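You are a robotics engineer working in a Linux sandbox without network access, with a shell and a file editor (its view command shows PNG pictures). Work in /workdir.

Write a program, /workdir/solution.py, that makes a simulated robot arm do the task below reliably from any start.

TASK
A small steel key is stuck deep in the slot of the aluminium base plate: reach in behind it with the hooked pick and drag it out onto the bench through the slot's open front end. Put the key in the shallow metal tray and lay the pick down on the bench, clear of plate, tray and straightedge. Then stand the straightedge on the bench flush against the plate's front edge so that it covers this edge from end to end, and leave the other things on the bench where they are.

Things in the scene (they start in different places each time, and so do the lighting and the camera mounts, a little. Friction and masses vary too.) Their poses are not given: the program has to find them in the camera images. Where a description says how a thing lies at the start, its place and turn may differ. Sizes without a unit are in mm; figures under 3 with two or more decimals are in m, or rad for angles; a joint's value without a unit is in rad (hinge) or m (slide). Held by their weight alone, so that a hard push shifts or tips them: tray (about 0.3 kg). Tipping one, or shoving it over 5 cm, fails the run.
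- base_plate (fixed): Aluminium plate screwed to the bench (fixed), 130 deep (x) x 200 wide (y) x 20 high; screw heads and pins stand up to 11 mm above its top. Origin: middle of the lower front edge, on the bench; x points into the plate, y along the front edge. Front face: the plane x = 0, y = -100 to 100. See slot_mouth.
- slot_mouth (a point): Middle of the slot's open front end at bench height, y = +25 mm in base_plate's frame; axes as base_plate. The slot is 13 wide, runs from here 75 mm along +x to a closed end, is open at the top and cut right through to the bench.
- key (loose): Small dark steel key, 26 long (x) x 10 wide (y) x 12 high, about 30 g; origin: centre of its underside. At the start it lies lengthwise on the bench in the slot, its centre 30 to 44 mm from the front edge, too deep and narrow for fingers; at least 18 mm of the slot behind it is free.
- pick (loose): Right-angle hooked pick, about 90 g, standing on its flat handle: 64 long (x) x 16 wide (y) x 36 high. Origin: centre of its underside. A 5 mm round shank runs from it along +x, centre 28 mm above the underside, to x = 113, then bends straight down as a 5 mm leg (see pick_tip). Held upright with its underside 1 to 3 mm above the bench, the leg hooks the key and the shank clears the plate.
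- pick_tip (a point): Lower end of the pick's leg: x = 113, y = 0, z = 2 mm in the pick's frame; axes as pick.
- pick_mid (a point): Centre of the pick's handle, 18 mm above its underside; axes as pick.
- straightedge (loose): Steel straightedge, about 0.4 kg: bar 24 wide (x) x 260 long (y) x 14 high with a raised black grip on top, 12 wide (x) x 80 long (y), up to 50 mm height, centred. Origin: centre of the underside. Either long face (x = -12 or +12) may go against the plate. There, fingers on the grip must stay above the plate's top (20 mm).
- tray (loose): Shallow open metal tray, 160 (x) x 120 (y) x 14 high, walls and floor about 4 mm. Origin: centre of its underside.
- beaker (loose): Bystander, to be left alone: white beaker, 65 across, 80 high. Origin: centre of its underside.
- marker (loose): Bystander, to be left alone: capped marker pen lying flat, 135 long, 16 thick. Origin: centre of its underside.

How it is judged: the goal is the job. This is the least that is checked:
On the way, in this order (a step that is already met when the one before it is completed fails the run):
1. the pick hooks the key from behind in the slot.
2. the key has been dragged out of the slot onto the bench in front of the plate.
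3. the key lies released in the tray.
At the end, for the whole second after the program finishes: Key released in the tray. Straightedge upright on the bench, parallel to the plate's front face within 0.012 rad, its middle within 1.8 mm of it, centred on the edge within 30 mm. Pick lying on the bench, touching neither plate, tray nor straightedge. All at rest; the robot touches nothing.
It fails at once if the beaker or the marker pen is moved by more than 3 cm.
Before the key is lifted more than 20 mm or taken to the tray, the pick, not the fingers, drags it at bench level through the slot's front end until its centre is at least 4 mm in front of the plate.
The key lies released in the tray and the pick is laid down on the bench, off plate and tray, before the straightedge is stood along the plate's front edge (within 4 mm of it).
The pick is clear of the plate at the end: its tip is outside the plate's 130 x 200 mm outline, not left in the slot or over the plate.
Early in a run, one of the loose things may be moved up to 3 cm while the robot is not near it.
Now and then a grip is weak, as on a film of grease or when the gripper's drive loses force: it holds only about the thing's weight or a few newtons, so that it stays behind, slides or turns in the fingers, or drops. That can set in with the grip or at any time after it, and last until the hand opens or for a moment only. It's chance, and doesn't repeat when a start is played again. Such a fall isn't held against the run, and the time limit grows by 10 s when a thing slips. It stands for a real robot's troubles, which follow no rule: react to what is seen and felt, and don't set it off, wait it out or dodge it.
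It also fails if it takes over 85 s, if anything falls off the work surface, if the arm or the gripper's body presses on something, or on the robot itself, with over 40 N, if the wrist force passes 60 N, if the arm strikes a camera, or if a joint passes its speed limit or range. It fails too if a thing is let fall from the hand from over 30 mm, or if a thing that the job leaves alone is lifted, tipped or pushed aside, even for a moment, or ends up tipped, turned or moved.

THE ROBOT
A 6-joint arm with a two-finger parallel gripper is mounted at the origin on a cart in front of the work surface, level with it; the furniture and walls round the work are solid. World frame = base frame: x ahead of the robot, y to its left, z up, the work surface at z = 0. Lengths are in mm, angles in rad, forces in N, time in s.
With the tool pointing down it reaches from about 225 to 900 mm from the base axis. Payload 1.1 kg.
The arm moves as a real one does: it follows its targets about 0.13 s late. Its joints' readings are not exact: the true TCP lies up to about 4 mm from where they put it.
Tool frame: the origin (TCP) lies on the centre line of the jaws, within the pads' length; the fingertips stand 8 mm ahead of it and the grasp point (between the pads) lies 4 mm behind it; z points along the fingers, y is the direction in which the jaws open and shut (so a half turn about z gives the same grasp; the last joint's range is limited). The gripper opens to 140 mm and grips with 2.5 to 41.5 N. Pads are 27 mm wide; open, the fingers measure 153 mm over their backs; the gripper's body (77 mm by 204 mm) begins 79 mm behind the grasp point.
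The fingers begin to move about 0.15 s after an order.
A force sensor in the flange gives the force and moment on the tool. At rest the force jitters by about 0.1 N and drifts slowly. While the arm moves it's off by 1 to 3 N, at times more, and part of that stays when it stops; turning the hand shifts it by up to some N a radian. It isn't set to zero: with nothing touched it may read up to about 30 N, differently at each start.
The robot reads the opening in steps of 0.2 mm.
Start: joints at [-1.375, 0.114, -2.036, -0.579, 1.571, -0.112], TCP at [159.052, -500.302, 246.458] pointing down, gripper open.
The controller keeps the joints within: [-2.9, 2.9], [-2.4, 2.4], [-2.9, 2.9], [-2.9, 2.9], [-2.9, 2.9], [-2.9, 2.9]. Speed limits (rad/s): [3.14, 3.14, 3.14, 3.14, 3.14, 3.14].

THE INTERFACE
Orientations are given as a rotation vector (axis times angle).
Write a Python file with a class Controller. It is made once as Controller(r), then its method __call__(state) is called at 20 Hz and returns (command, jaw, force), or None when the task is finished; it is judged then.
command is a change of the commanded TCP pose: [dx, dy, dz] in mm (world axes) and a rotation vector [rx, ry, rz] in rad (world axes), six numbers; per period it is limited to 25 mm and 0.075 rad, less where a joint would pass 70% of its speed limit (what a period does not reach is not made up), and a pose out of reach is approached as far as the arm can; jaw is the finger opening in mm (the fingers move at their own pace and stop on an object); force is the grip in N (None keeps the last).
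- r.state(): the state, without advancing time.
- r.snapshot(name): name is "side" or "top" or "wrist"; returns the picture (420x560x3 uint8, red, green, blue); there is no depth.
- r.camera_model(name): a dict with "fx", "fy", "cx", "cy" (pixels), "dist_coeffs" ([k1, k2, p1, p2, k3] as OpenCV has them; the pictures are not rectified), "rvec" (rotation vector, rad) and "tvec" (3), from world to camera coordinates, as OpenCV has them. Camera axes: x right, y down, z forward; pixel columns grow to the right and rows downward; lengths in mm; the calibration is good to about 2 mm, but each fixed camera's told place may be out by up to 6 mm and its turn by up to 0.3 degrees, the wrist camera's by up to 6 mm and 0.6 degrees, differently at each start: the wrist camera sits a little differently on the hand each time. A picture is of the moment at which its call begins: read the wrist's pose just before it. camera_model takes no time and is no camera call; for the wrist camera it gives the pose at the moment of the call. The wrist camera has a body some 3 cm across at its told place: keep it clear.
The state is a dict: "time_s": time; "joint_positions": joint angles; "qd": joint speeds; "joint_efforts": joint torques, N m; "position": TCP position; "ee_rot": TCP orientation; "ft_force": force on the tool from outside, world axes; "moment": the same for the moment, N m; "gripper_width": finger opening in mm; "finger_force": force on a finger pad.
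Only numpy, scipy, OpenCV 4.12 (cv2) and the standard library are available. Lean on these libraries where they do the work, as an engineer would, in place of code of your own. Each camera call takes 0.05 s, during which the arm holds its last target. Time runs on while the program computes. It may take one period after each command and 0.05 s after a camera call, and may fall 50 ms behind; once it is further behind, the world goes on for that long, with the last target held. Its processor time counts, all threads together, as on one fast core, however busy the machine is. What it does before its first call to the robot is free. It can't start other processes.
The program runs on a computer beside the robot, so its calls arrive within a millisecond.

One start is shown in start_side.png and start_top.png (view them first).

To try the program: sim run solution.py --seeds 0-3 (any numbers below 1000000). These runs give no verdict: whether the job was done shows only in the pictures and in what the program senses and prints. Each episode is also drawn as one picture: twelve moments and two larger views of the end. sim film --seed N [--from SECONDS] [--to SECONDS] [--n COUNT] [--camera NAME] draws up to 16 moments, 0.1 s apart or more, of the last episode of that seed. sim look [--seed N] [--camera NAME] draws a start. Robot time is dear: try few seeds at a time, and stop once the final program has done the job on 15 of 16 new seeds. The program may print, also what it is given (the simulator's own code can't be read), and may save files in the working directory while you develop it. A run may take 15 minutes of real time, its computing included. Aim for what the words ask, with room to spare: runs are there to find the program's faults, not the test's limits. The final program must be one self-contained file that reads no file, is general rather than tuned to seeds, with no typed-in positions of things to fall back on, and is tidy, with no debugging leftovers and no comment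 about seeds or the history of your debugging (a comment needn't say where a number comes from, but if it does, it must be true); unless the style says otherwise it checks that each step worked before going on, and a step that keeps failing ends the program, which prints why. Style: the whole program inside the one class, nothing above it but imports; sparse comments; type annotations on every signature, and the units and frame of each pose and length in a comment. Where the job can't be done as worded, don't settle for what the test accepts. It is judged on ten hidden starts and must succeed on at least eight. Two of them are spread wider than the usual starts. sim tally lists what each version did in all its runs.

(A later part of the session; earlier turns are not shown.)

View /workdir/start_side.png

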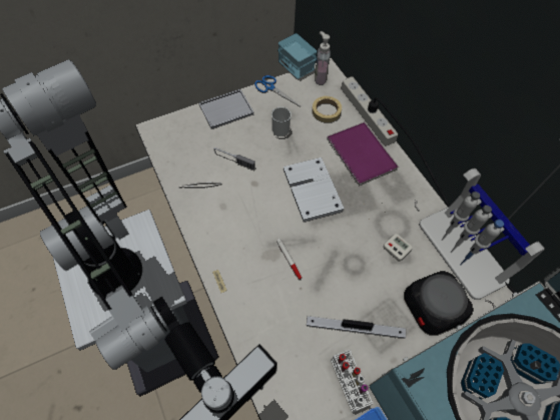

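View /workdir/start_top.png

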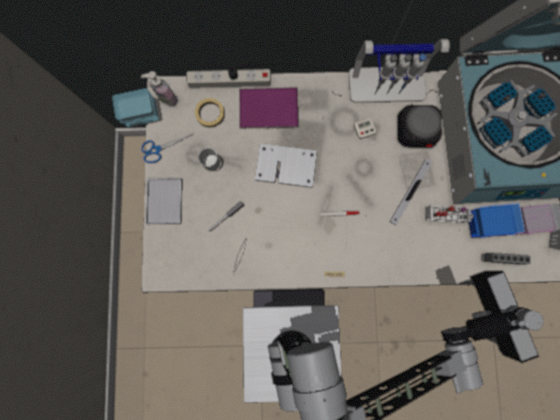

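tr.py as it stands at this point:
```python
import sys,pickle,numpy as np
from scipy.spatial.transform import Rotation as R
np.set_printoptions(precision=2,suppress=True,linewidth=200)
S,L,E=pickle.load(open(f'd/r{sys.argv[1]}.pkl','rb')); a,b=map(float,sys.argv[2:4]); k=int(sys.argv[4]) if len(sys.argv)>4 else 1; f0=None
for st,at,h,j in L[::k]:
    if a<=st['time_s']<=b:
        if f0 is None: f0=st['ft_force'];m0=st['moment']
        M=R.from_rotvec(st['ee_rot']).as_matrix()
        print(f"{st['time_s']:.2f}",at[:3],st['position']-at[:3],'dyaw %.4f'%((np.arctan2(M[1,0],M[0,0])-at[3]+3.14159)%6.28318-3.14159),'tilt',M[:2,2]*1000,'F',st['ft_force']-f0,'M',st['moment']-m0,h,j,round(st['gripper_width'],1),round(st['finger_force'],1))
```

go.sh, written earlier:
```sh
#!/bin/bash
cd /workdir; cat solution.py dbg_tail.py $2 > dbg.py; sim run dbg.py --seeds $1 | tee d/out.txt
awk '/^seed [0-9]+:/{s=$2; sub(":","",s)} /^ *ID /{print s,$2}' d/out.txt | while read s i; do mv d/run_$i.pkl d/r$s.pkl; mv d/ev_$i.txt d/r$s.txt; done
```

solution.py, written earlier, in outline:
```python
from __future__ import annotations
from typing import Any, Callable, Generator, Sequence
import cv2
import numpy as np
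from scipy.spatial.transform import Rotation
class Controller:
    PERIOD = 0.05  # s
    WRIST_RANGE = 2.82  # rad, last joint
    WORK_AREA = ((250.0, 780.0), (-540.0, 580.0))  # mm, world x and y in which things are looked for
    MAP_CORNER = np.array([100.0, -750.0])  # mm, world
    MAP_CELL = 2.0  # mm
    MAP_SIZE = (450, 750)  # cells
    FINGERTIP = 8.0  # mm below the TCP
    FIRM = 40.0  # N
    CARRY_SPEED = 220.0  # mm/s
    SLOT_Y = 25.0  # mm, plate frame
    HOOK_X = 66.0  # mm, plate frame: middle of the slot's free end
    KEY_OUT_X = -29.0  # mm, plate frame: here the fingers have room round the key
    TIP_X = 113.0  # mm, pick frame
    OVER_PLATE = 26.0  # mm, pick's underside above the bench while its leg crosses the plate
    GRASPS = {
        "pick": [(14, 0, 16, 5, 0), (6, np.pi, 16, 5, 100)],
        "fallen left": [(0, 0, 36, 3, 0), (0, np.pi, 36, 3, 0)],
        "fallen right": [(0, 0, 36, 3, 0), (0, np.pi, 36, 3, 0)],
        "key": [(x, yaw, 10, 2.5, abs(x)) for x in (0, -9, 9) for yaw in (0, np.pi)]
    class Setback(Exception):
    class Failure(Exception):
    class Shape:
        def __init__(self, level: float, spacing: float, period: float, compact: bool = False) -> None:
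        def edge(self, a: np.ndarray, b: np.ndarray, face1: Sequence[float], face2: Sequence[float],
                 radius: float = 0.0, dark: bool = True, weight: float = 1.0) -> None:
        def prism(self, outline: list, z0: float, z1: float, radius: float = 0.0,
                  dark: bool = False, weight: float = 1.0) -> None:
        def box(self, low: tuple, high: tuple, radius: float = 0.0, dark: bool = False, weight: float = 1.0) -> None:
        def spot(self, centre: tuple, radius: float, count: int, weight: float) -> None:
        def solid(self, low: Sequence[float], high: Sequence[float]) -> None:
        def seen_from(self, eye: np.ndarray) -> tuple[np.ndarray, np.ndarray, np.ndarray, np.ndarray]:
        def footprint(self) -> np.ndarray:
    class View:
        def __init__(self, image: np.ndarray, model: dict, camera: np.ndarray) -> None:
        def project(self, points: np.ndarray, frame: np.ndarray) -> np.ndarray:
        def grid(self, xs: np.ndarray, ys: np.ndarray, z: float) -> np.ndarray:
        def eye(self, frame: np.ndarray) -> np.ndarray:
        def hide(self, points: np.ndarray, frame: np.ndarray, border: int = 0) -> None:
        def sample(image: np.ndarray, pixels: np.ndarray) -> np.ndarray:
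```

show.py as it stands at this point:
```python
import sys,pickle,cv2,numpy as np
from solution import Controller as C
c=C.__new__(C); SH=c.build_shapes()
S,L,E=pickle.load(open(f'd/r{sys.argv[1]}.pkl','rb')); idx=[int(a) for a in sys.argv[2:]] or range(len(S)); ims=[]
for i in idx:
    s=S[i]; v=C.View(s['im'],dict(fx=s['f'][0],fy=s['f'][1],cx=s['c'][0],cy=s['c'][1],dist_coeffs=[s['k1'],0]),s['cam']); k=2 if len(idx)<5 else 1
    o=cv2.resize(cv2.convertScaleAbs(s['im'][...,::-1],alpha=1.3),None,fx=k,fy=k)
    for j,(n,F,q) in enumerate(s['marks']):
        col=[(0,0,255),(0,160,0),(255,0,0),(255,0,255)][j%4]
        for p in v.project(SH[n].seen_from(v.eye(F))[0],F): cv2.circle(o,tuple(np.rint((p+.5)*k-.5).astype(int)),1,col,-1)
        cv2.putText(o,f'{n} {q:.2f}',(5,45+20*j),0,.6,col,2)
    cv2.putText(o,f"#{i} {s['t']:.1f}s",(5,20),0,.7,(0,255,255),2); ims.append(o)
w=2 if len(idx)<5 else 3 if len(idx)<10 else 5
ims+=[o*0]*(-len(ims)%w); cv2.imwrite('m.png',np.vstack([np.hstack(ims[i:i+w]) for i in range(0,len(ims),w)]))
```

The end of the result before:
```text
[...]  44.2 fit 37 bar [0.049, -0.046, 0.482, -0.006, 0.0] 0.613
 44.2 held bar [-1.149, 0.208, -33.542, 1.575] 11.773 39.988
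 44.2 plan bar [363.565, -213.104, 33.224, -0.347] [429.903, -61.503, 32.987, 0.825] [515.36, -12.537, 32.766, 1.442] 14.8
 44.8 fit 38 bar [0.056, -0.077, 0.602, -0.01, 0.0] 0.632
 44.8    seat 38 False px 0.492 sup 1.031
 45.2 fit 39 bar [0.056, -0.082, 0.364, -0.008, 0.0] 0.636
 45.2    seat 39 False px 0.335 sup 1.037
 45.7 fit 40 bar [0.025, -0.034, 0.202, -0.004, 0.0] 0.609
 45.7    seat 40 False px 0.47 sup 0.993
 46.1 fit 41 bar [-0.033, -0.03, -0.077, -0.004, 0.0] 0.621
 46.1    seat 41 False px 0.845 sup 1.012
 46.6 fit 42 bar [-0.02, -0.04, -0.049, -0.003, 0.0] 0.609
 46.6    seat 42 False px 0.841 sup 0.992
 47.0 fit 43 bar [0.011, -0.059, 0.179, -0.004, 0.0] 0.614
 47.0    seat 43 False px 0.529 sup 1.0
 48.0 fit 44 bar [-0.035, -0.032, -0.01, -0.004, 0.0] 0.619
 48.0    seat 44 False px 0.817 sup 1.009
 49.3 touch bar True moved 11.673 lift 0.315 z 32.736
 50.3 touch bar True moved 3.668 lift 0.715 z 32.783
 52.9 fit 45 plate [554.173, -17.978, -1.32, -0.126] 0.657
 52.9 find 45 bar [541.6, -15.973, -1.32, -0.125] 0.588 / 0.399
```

```bash
cd /workdir; cat > seam.py <<'E'
import sys,pickle,cv2,numpy as np
from solution import Controller as C
rows=[]
for sd in sys.argv[1:]:
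    S,L,E=pickle.load(open(f'd/r{sd}.pkl','rb')); s=S[-1]
    v=C.View(s['im'],dict(fx=s['f'][0],fy=s['f'][1],cx=s['c'][0],cy=s['c'][1],dist_coeffs=[s['k1'],0]),s['cam']); F=s['marks'][0][1]; row=[]
    for z,y0 in ((14,140),(20,140),(14,-80),(20,-80)):
        k=8; X,Y=np.meshgrid(28-np.arange(60*k)/k,y0-np.arange(60*k)/k,indexing='ij')
        o=cv2.remap(cv2.convertScaleAbs(s['im'][...,::-1],alpha=1.4),v.project(np.dstack([X,Y,X*0+z]),F).astype(np.float32),None,cv2.INTER_CUBIC)
        for x in ((0,-12,-24) if z==14 else (0,)): o[(28-x)*k,::3]=(0,0,255)
        row.append(o)
    rows.append(np.hstack(row))
cv2.imwrite('m2.png',np.vstack(rows))
E
python3 seam.py 0 12 77; python3 tr.py 12 49.9 51
```

View /workdir/m2.png

View /workdir/pics/film_9_77.png

```text
49.91 [543.93 -16.14  33.48] [-0.97  0.11  0.32] dyaw -0.0002 tilt [0.04 0.03] F [0. 0. 0.] M [0. 0. 0.] bar 0.0 11.8 40.0
49.96 [544.33 -16.19  33.48] [-1.33  0.15  0.06] dyaw -0.0002 tilt [-0.88  0.14] F [-1.47 -0.22  1.64] M [0.04 0.31 0.01] bar 0.0 11.8 40.0
50.01 [544.73 -16.24  33.48] [-1.7   0.2  -0.19] dyaw -0.0001 tilt [-1.76  0.27] F [-3.16  0.2   2.22] M [ 0.06  0.61 -0.  ] bar 0.0 11.8 40.0
50.06 [545.12 -16.29  33.48] [-2.06  0.25 -0.41] dyaw -0.0001 tilt [-2.63  0.38] F [-4.57  0.34  2.96] M [0.1  0.93 0.01] bar 0.0 11.8 40.0
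50.11 [545.52 -16.34  33.48] [-2.43  0.3  -0.63] dyaw -0.0001 tilt [-3.52  0.49] F [-6.11  0.53  3.7 ] M [0.13 1.22 0.  ] bar 0.0 11.8 40.0
50.16 [545.92 -16.39  33.48] [-2.8   0.35 -0.71] dyaw -0.0001 tilt [-4.14  0.58] F [-10.11   1.44   9.87] M [ 0.25  2.11 -0.  ] bar 0.0 11.8 40.0
50.21 [542.85 -16.    33.48] [ 0.28 -0.03 -0.71] dyaw -0.0001 tilt [-4.53  0.64] F [-11.45   1.85  11.73] M [ 0.27  2.39 -0.01] bar 0.0 11.8 40.0
50.26 [542.85 -16.    33.48] [ 0.25 -0.03 -0.71] dyaw -0.0001 tilt [-4.48  0.65] F [-7.26  1.47  7.68] M [ 0.17  1.53 -0.01] bar 0.0 11.8 40.0
50.31 [542.85 -16.    33.48] [ 0.22 -0.03 -0.7 ] dyaw -0.0002 tilt [-3.82  0.59] F [-2.45  0.89  1.28] M [ 0.06  0.52 -0.01] bar 0.0 11.8 40.0
50.36 [542.85 -16.    33.48] [ 0.19 -0.02 -0.7 ] dyaw -0.0002 tilt [-3.19  0.52] F [-0.48  0.53 -1.53] M [-0.    0.12 -0.01] None 24.773 11.8 40.0
50.41 [542.85 -16.    33.48] [ 0.19 -0.03 -0.66] dyaw -0.0002 tilt [-2.64  0.41] F [-0.49  0.45 -1.71] M [-0.03  0.11 -0.01] None 24.773 11.8 40.0
50.46 [542.85 -16.    33.48] [ 0.18 -0.03 -0.63] dyaw -0.0002 tilt [-2.15  0.34] F [-0.55  0.33 -1.55] M [-0.04  0.11 -0.01] None 24.773 11.8 40.0
50.51 [542.85 -16.    33.48] [ 1.1  -0.17  0.12] dyaw -0.0002 tilt [ 1.49 -0.16] F [1.28 0.18 2.91] M [-0.07 -0.27 -0.07] None 24.773 16.6 0.0
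50.56 [542.85 -16.    33.48] [ 1.48 -0.21  0.62] dyaw -0.0002 tilt [ 3.14 -0.38] F [ 1.05 -0.05  2.57] M [-0.07 -0.26 -0.07] None 24.773 21.8 0.0
50.61 [542.85 -16.    33.48] [ 1.56 -0.23  0.84] dyaw -0.0002 tilt [ 3.54 -0.44] F [ 1.32 -0.24  2.84] M [-0.06 -0.25 -0.06] None 24.773 23.7 0.0
50.66 [542.85 -16.    33.48] [ 1.61 -0.24  0.95] dyaw -0.0002 tilt [ 3.74 -0.48] F [ 1.12 -0.26  3.01] M [-0.06 -0.27 -0.06] None 24.773 24.5 0.0
50.71 [542.85 -16.    35.11] [ 1.62 -0.23 -0.64] dyaw -0.0002 tilt [ 3.81 -0.47] F [ 0.85 -0.29  2.8 ] M [-0.06 -0.26 -0.06] None 24.773 24.7 0.0
50.76 [542.85 -16.    38.37] [ 1.63 -0.24 -3.55] dyaw -0.0002 tilt [ 3.89 -0.5 ] F [ 1.24 -0.47  2.6 ] M [-0.07 -0.27 -0.07] None 24.773 24.7 0.0
50.81 [542.85 -16.    43.26] [ 1.22 -0.19 -7.48] dyaw -0.0002 tilt [ 2.3  -0.28] F [ 1.29 -0.61  2.38] M [-0.06 -0.26 -0.05] None 24.773 24.7 0.0
50.86 [542.85 -16.    49.78] [  0.72  -0.11 -11.72] dyaw -0.0002 tilt [ 0.57 -0.03] F [ 1.99 -0.76  2.66] M [-0.06 -0.26 -0.06] None 24.773 24.7 0.0
50.91 [542.85 -16.    57.93] [  0.21  -0.04 -15.91] dyaw -0.0002 tilt [-0.75  0.16] F [1.81 0.33 2.31] M [-0.07 -0.26 -0.06] None 24.773 24.7 0.0
50.96 [542.85 -16.    64.45] [ -0.39   0.04 -16.87] dyaw -0.0002 tilt [-1.88  0.31] F [ 2.19 -0.03  2.5 ] M [-0.06 -0.23 -0.07] None 24.773 24.7 0.0
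```

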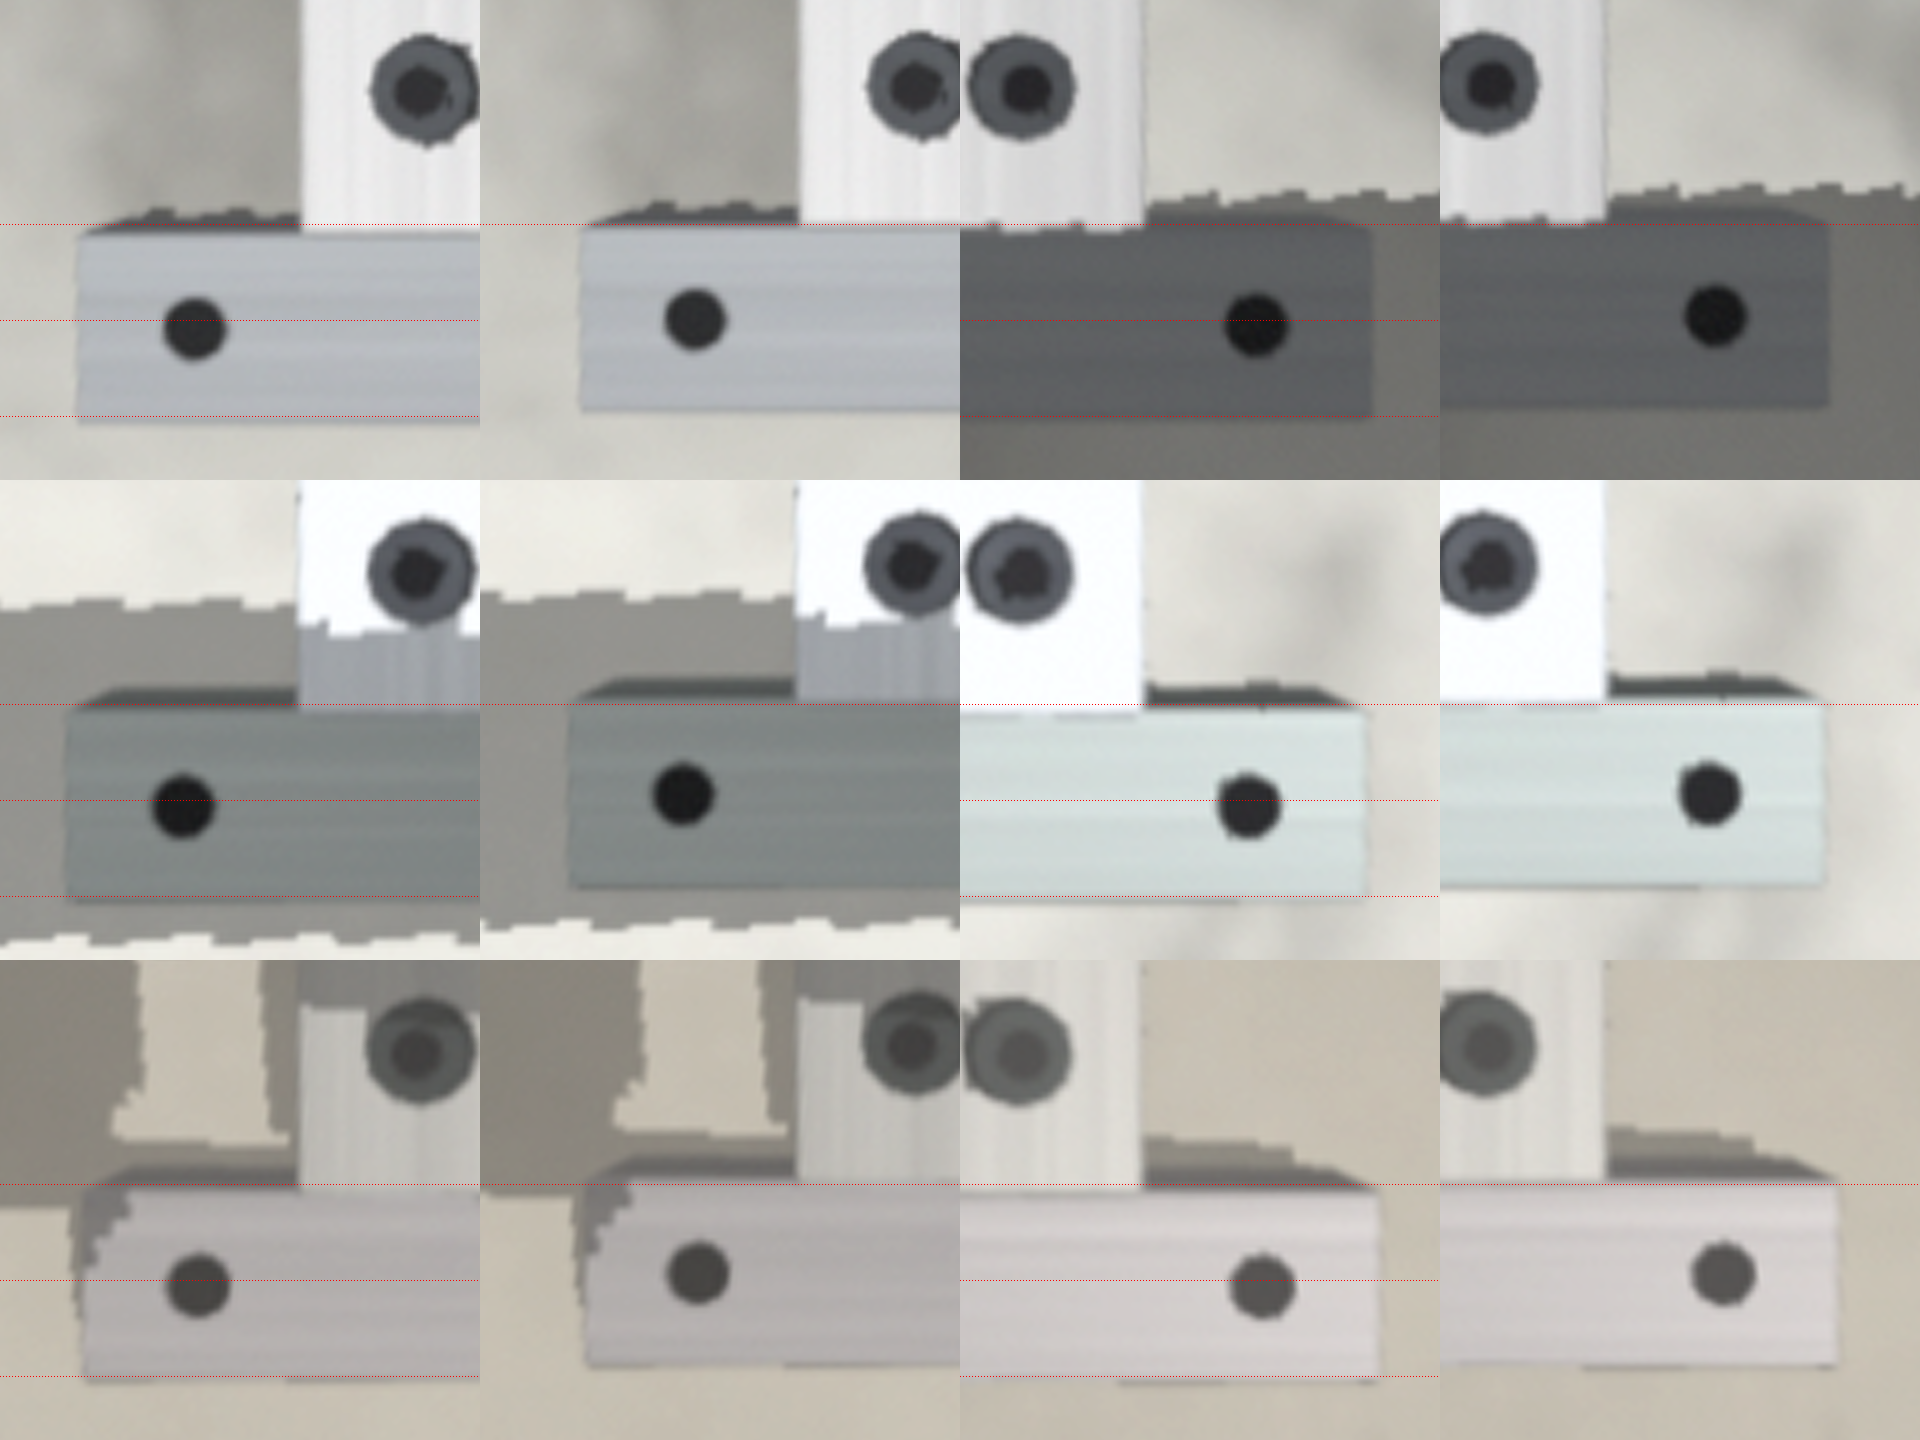

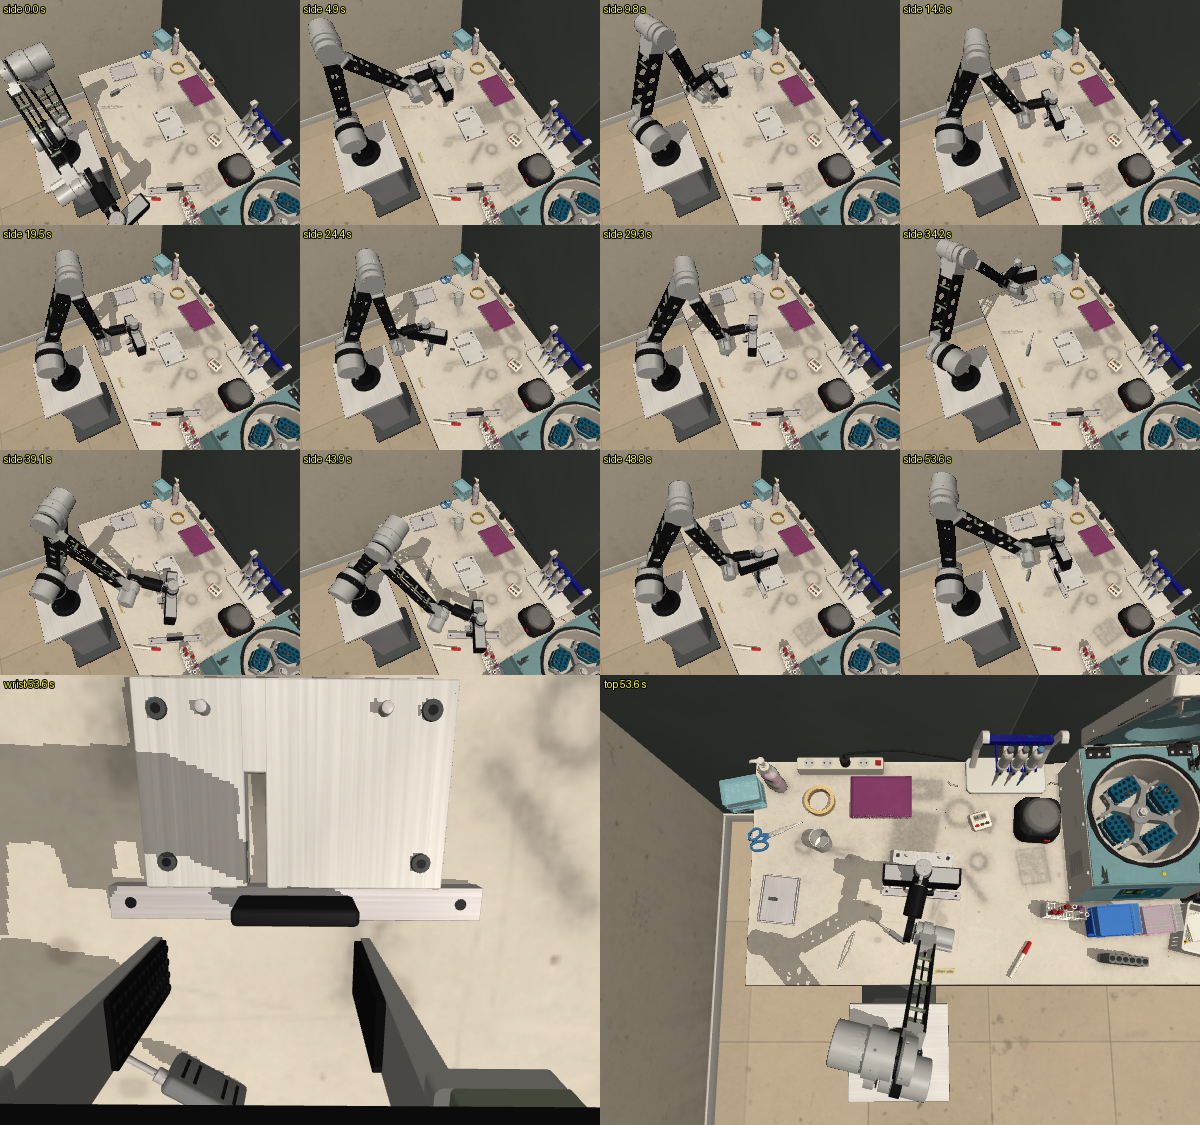

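```bash
cd /workdir; cat > t_seam.py <<'E'
_D=Controller
class Controller(_D):
    def release(s):
        if s.holding=='bar':
            s.look(); s.holding=None; s.jaw=25; yield from s.wait(7); s.look(); s.holding='bar'; s.held_width=0
        yield from super().release()
E
cat > t_slip.py <<'E'
_E=Controller
class Controller(_E):
    # test harness: loosen the fingers for a moment, a set time after the n-th grasp
    ng=0; t0=None; left=0
    def grasp(s,n):
        yield from super().grasp(n); s.cnt=getattr(s,'cnt',{}); s.cnt[n]=s.cnt.get(n,0)+1
        if (n,s.cnt[n]) in PLAN: d,s.left=PLAN[n,s.cnt[n]]; s.t0=s.state['time_s']+d; s.w0=s.held_width
    def __call__(s,st):
        c=super().__call__(st)
        if c and s.t0 and st['time_s']>s.t0 and s.left>0 and c[1]==0:
            s.left-=1; s.P('INJECT'); c=(c[0],s.w0+0.7,c[2])
        return c
E
(cat t_seam.py t_slip.py; echo "PLAN={('pick',2):(1.6,4)}") > x.py; ./go.sh 49 x.py; grep -v "find [01] \|fit .* pick \[.*,.*,.*,.*,\|fit .* bar \[.*,.*,.*,.*,\|marker\|cal " d/r49.txt
```

```text
seed 49: stopped at 9.45 s: the program stopped with an error, or used up its computing time (9.45 s, 2.2 s of it while the program computed)
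  peaks (forces smoothed over 0.04 s; joint_speed as a share of its limit): {'wrist_N': 1.32, 'joint_speed': 0.3}
  printed:
    Traceback (most recent call last):
      File "/workdir/dbg.py", line 1224, in __call__
        c=super().__call__(st)
      File "/workdir/dbg.py", line 1175, in __call__
        try: c=super().__call__(st)
               ~~~~~~~~~~~~~~~~^^^^
      File "/workdir/dbg.py", line 190, in __call__
        return next(self.script, None)
      File "/workdir/dbg.py", line 202, in run
        yield from step()
      File "/workdir/dbg.py", line 233, in draw_key
        yield from self.carry(self.free_places((-1.4, -0.9, 0.9, 1.4), graspable=True))
      File "/workdir/dbg.py", line 551, in carry
        self.check_grip()
        ~~~~~~~~~~~~~~~^^
      File "/workdir/dbg.py", line 517, in check_grip
        if self.has_slipped(view) and self.has_slipped(self.look()):
           ~~~~~~~~~~~~~~~~^^^^^^
      File "/workdir/dbg.py", line 1206, in has_slipped
        if s.seat is not None: s.P('   seat',v.n,r,'px',float(np.linalg.norm(s.lastseat[1]-s.seat[1],axis=1).max()),'sup',s.lastseat[2]/s.seat[2])
                                                                                                                          ~~~~~~~~~~~~~^~~~~~~~~~
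    ZeroDivisionError: float division by zero
    ID 1788125
seed 49 drawn, picture: /workdir/pics/film_10_49.png
1 run
  4.1 find 2 plate [561.099, 18.132, -0.001, 0.055] 0.589 / 0.245
  4.1 fit 2 plate [561.225, 18.056, -1.101, 0.055] 0.649
  5.5 find 3 tray [384.378, 382.541, -1.101, -0.13] 0.534 / 0.482
  5.5 find 3 pick [513.703, 296.637, -1.101, -2.563] 0.658 / 0.448
  6.5 fit 4 pick [513.576, 296.554, -1.101, -2.561] 0.762
  6.5 find 4 pick [513.565, 296.549, -1.101, -2.561] 0.763 / 0
  8.4 touch None False moved 2.959 lift  z 11.455
```

```bash
cd /workdir; tail -5 d/r49.txt; python3 show.py 49 3 4 5 7
```

View /workdir/m.png

```text
  5.5 find 3 tray [384.378, 382.541, -1.101, -0.13] 0.534 / 0.482
  5.5 find 3 pick [513.703, 296.637, -1.101, -2.563] 0.658 / 0.448
  6.5 fit 4 pick [513.576, 296.554, -1.101, -2.561] 0.762
  6.5 find 4 pick [513.565, 296.549, -1.101, -2.561] 0.763 / 0
  8.4 touch None False moved 2.959 lift  z 11.455
Traceback (most recent call last):
  File "/workdir/show.py", line 6, in <module>
    s=S[i]; v=C.View(s['im'],dict(fx=s['f'][0],fy=s['f'][1],cx=s['c'][0],cy=s['c'][1],dist_coeffs=[s['k1'],0]),s['cam']); k=2 if len(idx)<5 else 1
      ~^^^
IndexError: list index out of range
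```

```text
read_image /workdir/m.png failed: ret.returncode=1, ret.stderr=b'convert: the picture is 2800x4200 pixels; each side may be at most 4096\n'
```

```bash
cd /workdir; sed -i 's|s.lastseat\[2\]/s.seat\[2\]|s.lastseat[2]/(s.seat[2]+1e-9)|' dbg_tail.py; sed -i 's/w=2 if len(idx)<5 else 3 if len(idx)<10 else 5/w=2 if len(idx)<5 else 3 if len(idx)<10 else 5 if len(idx)<31 else 7/' show.py; cat > ev.sh <<'E'
grep -v "find [01] \|fit .* pick \[.*,.*,.*,.*,\|fit .* bar \[.*,.*,.*,.*,\|marker\|beaker\|cal " /workdir/d/r$1.txt
E
./go.sh 49 x.py; sh ev.sh 49
```

```text
seed 49: stopped at 85.00 s: out of time (85.0 s, 3.38 s of it while the program computed)
  peaks (forces smoothed over 0.04 s; joint_speed as a share of its limit): {'wrist_N': 19.81, 'joint_speed': 0.56}
  printed:
    22.5 s, draw_key: the hand is blocked
    49.7 s, draw_key: the key does not come out
seed 49 drawn, picture: /workdir/pics/film_11_49.png
1 run
  4.1 find 2 plate [561.099, 18.132, -0.001, 0.055] 0.589 / 0.245
  4.1 fit 2 plate [561.225, 18.056, -1.101, 0.055] 0.649
  5.5 find 3 tray [384.378, 382.541, -1.101, -0.13] 0.534 / 0.482
  5.5 find 3 pick [513.703, 296.637, -1.101, -2.563] 0.658 / 0.448
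  6.5 fit 4 pick [513.576, 296.554, -1.101, -2.561] 0.762
  6.5 find 4 pick [513.565, 296.549, -1.101, -2.561] 0.763 / 0
  8.4 touch None False moved 2.959 lift  z 11.455
```

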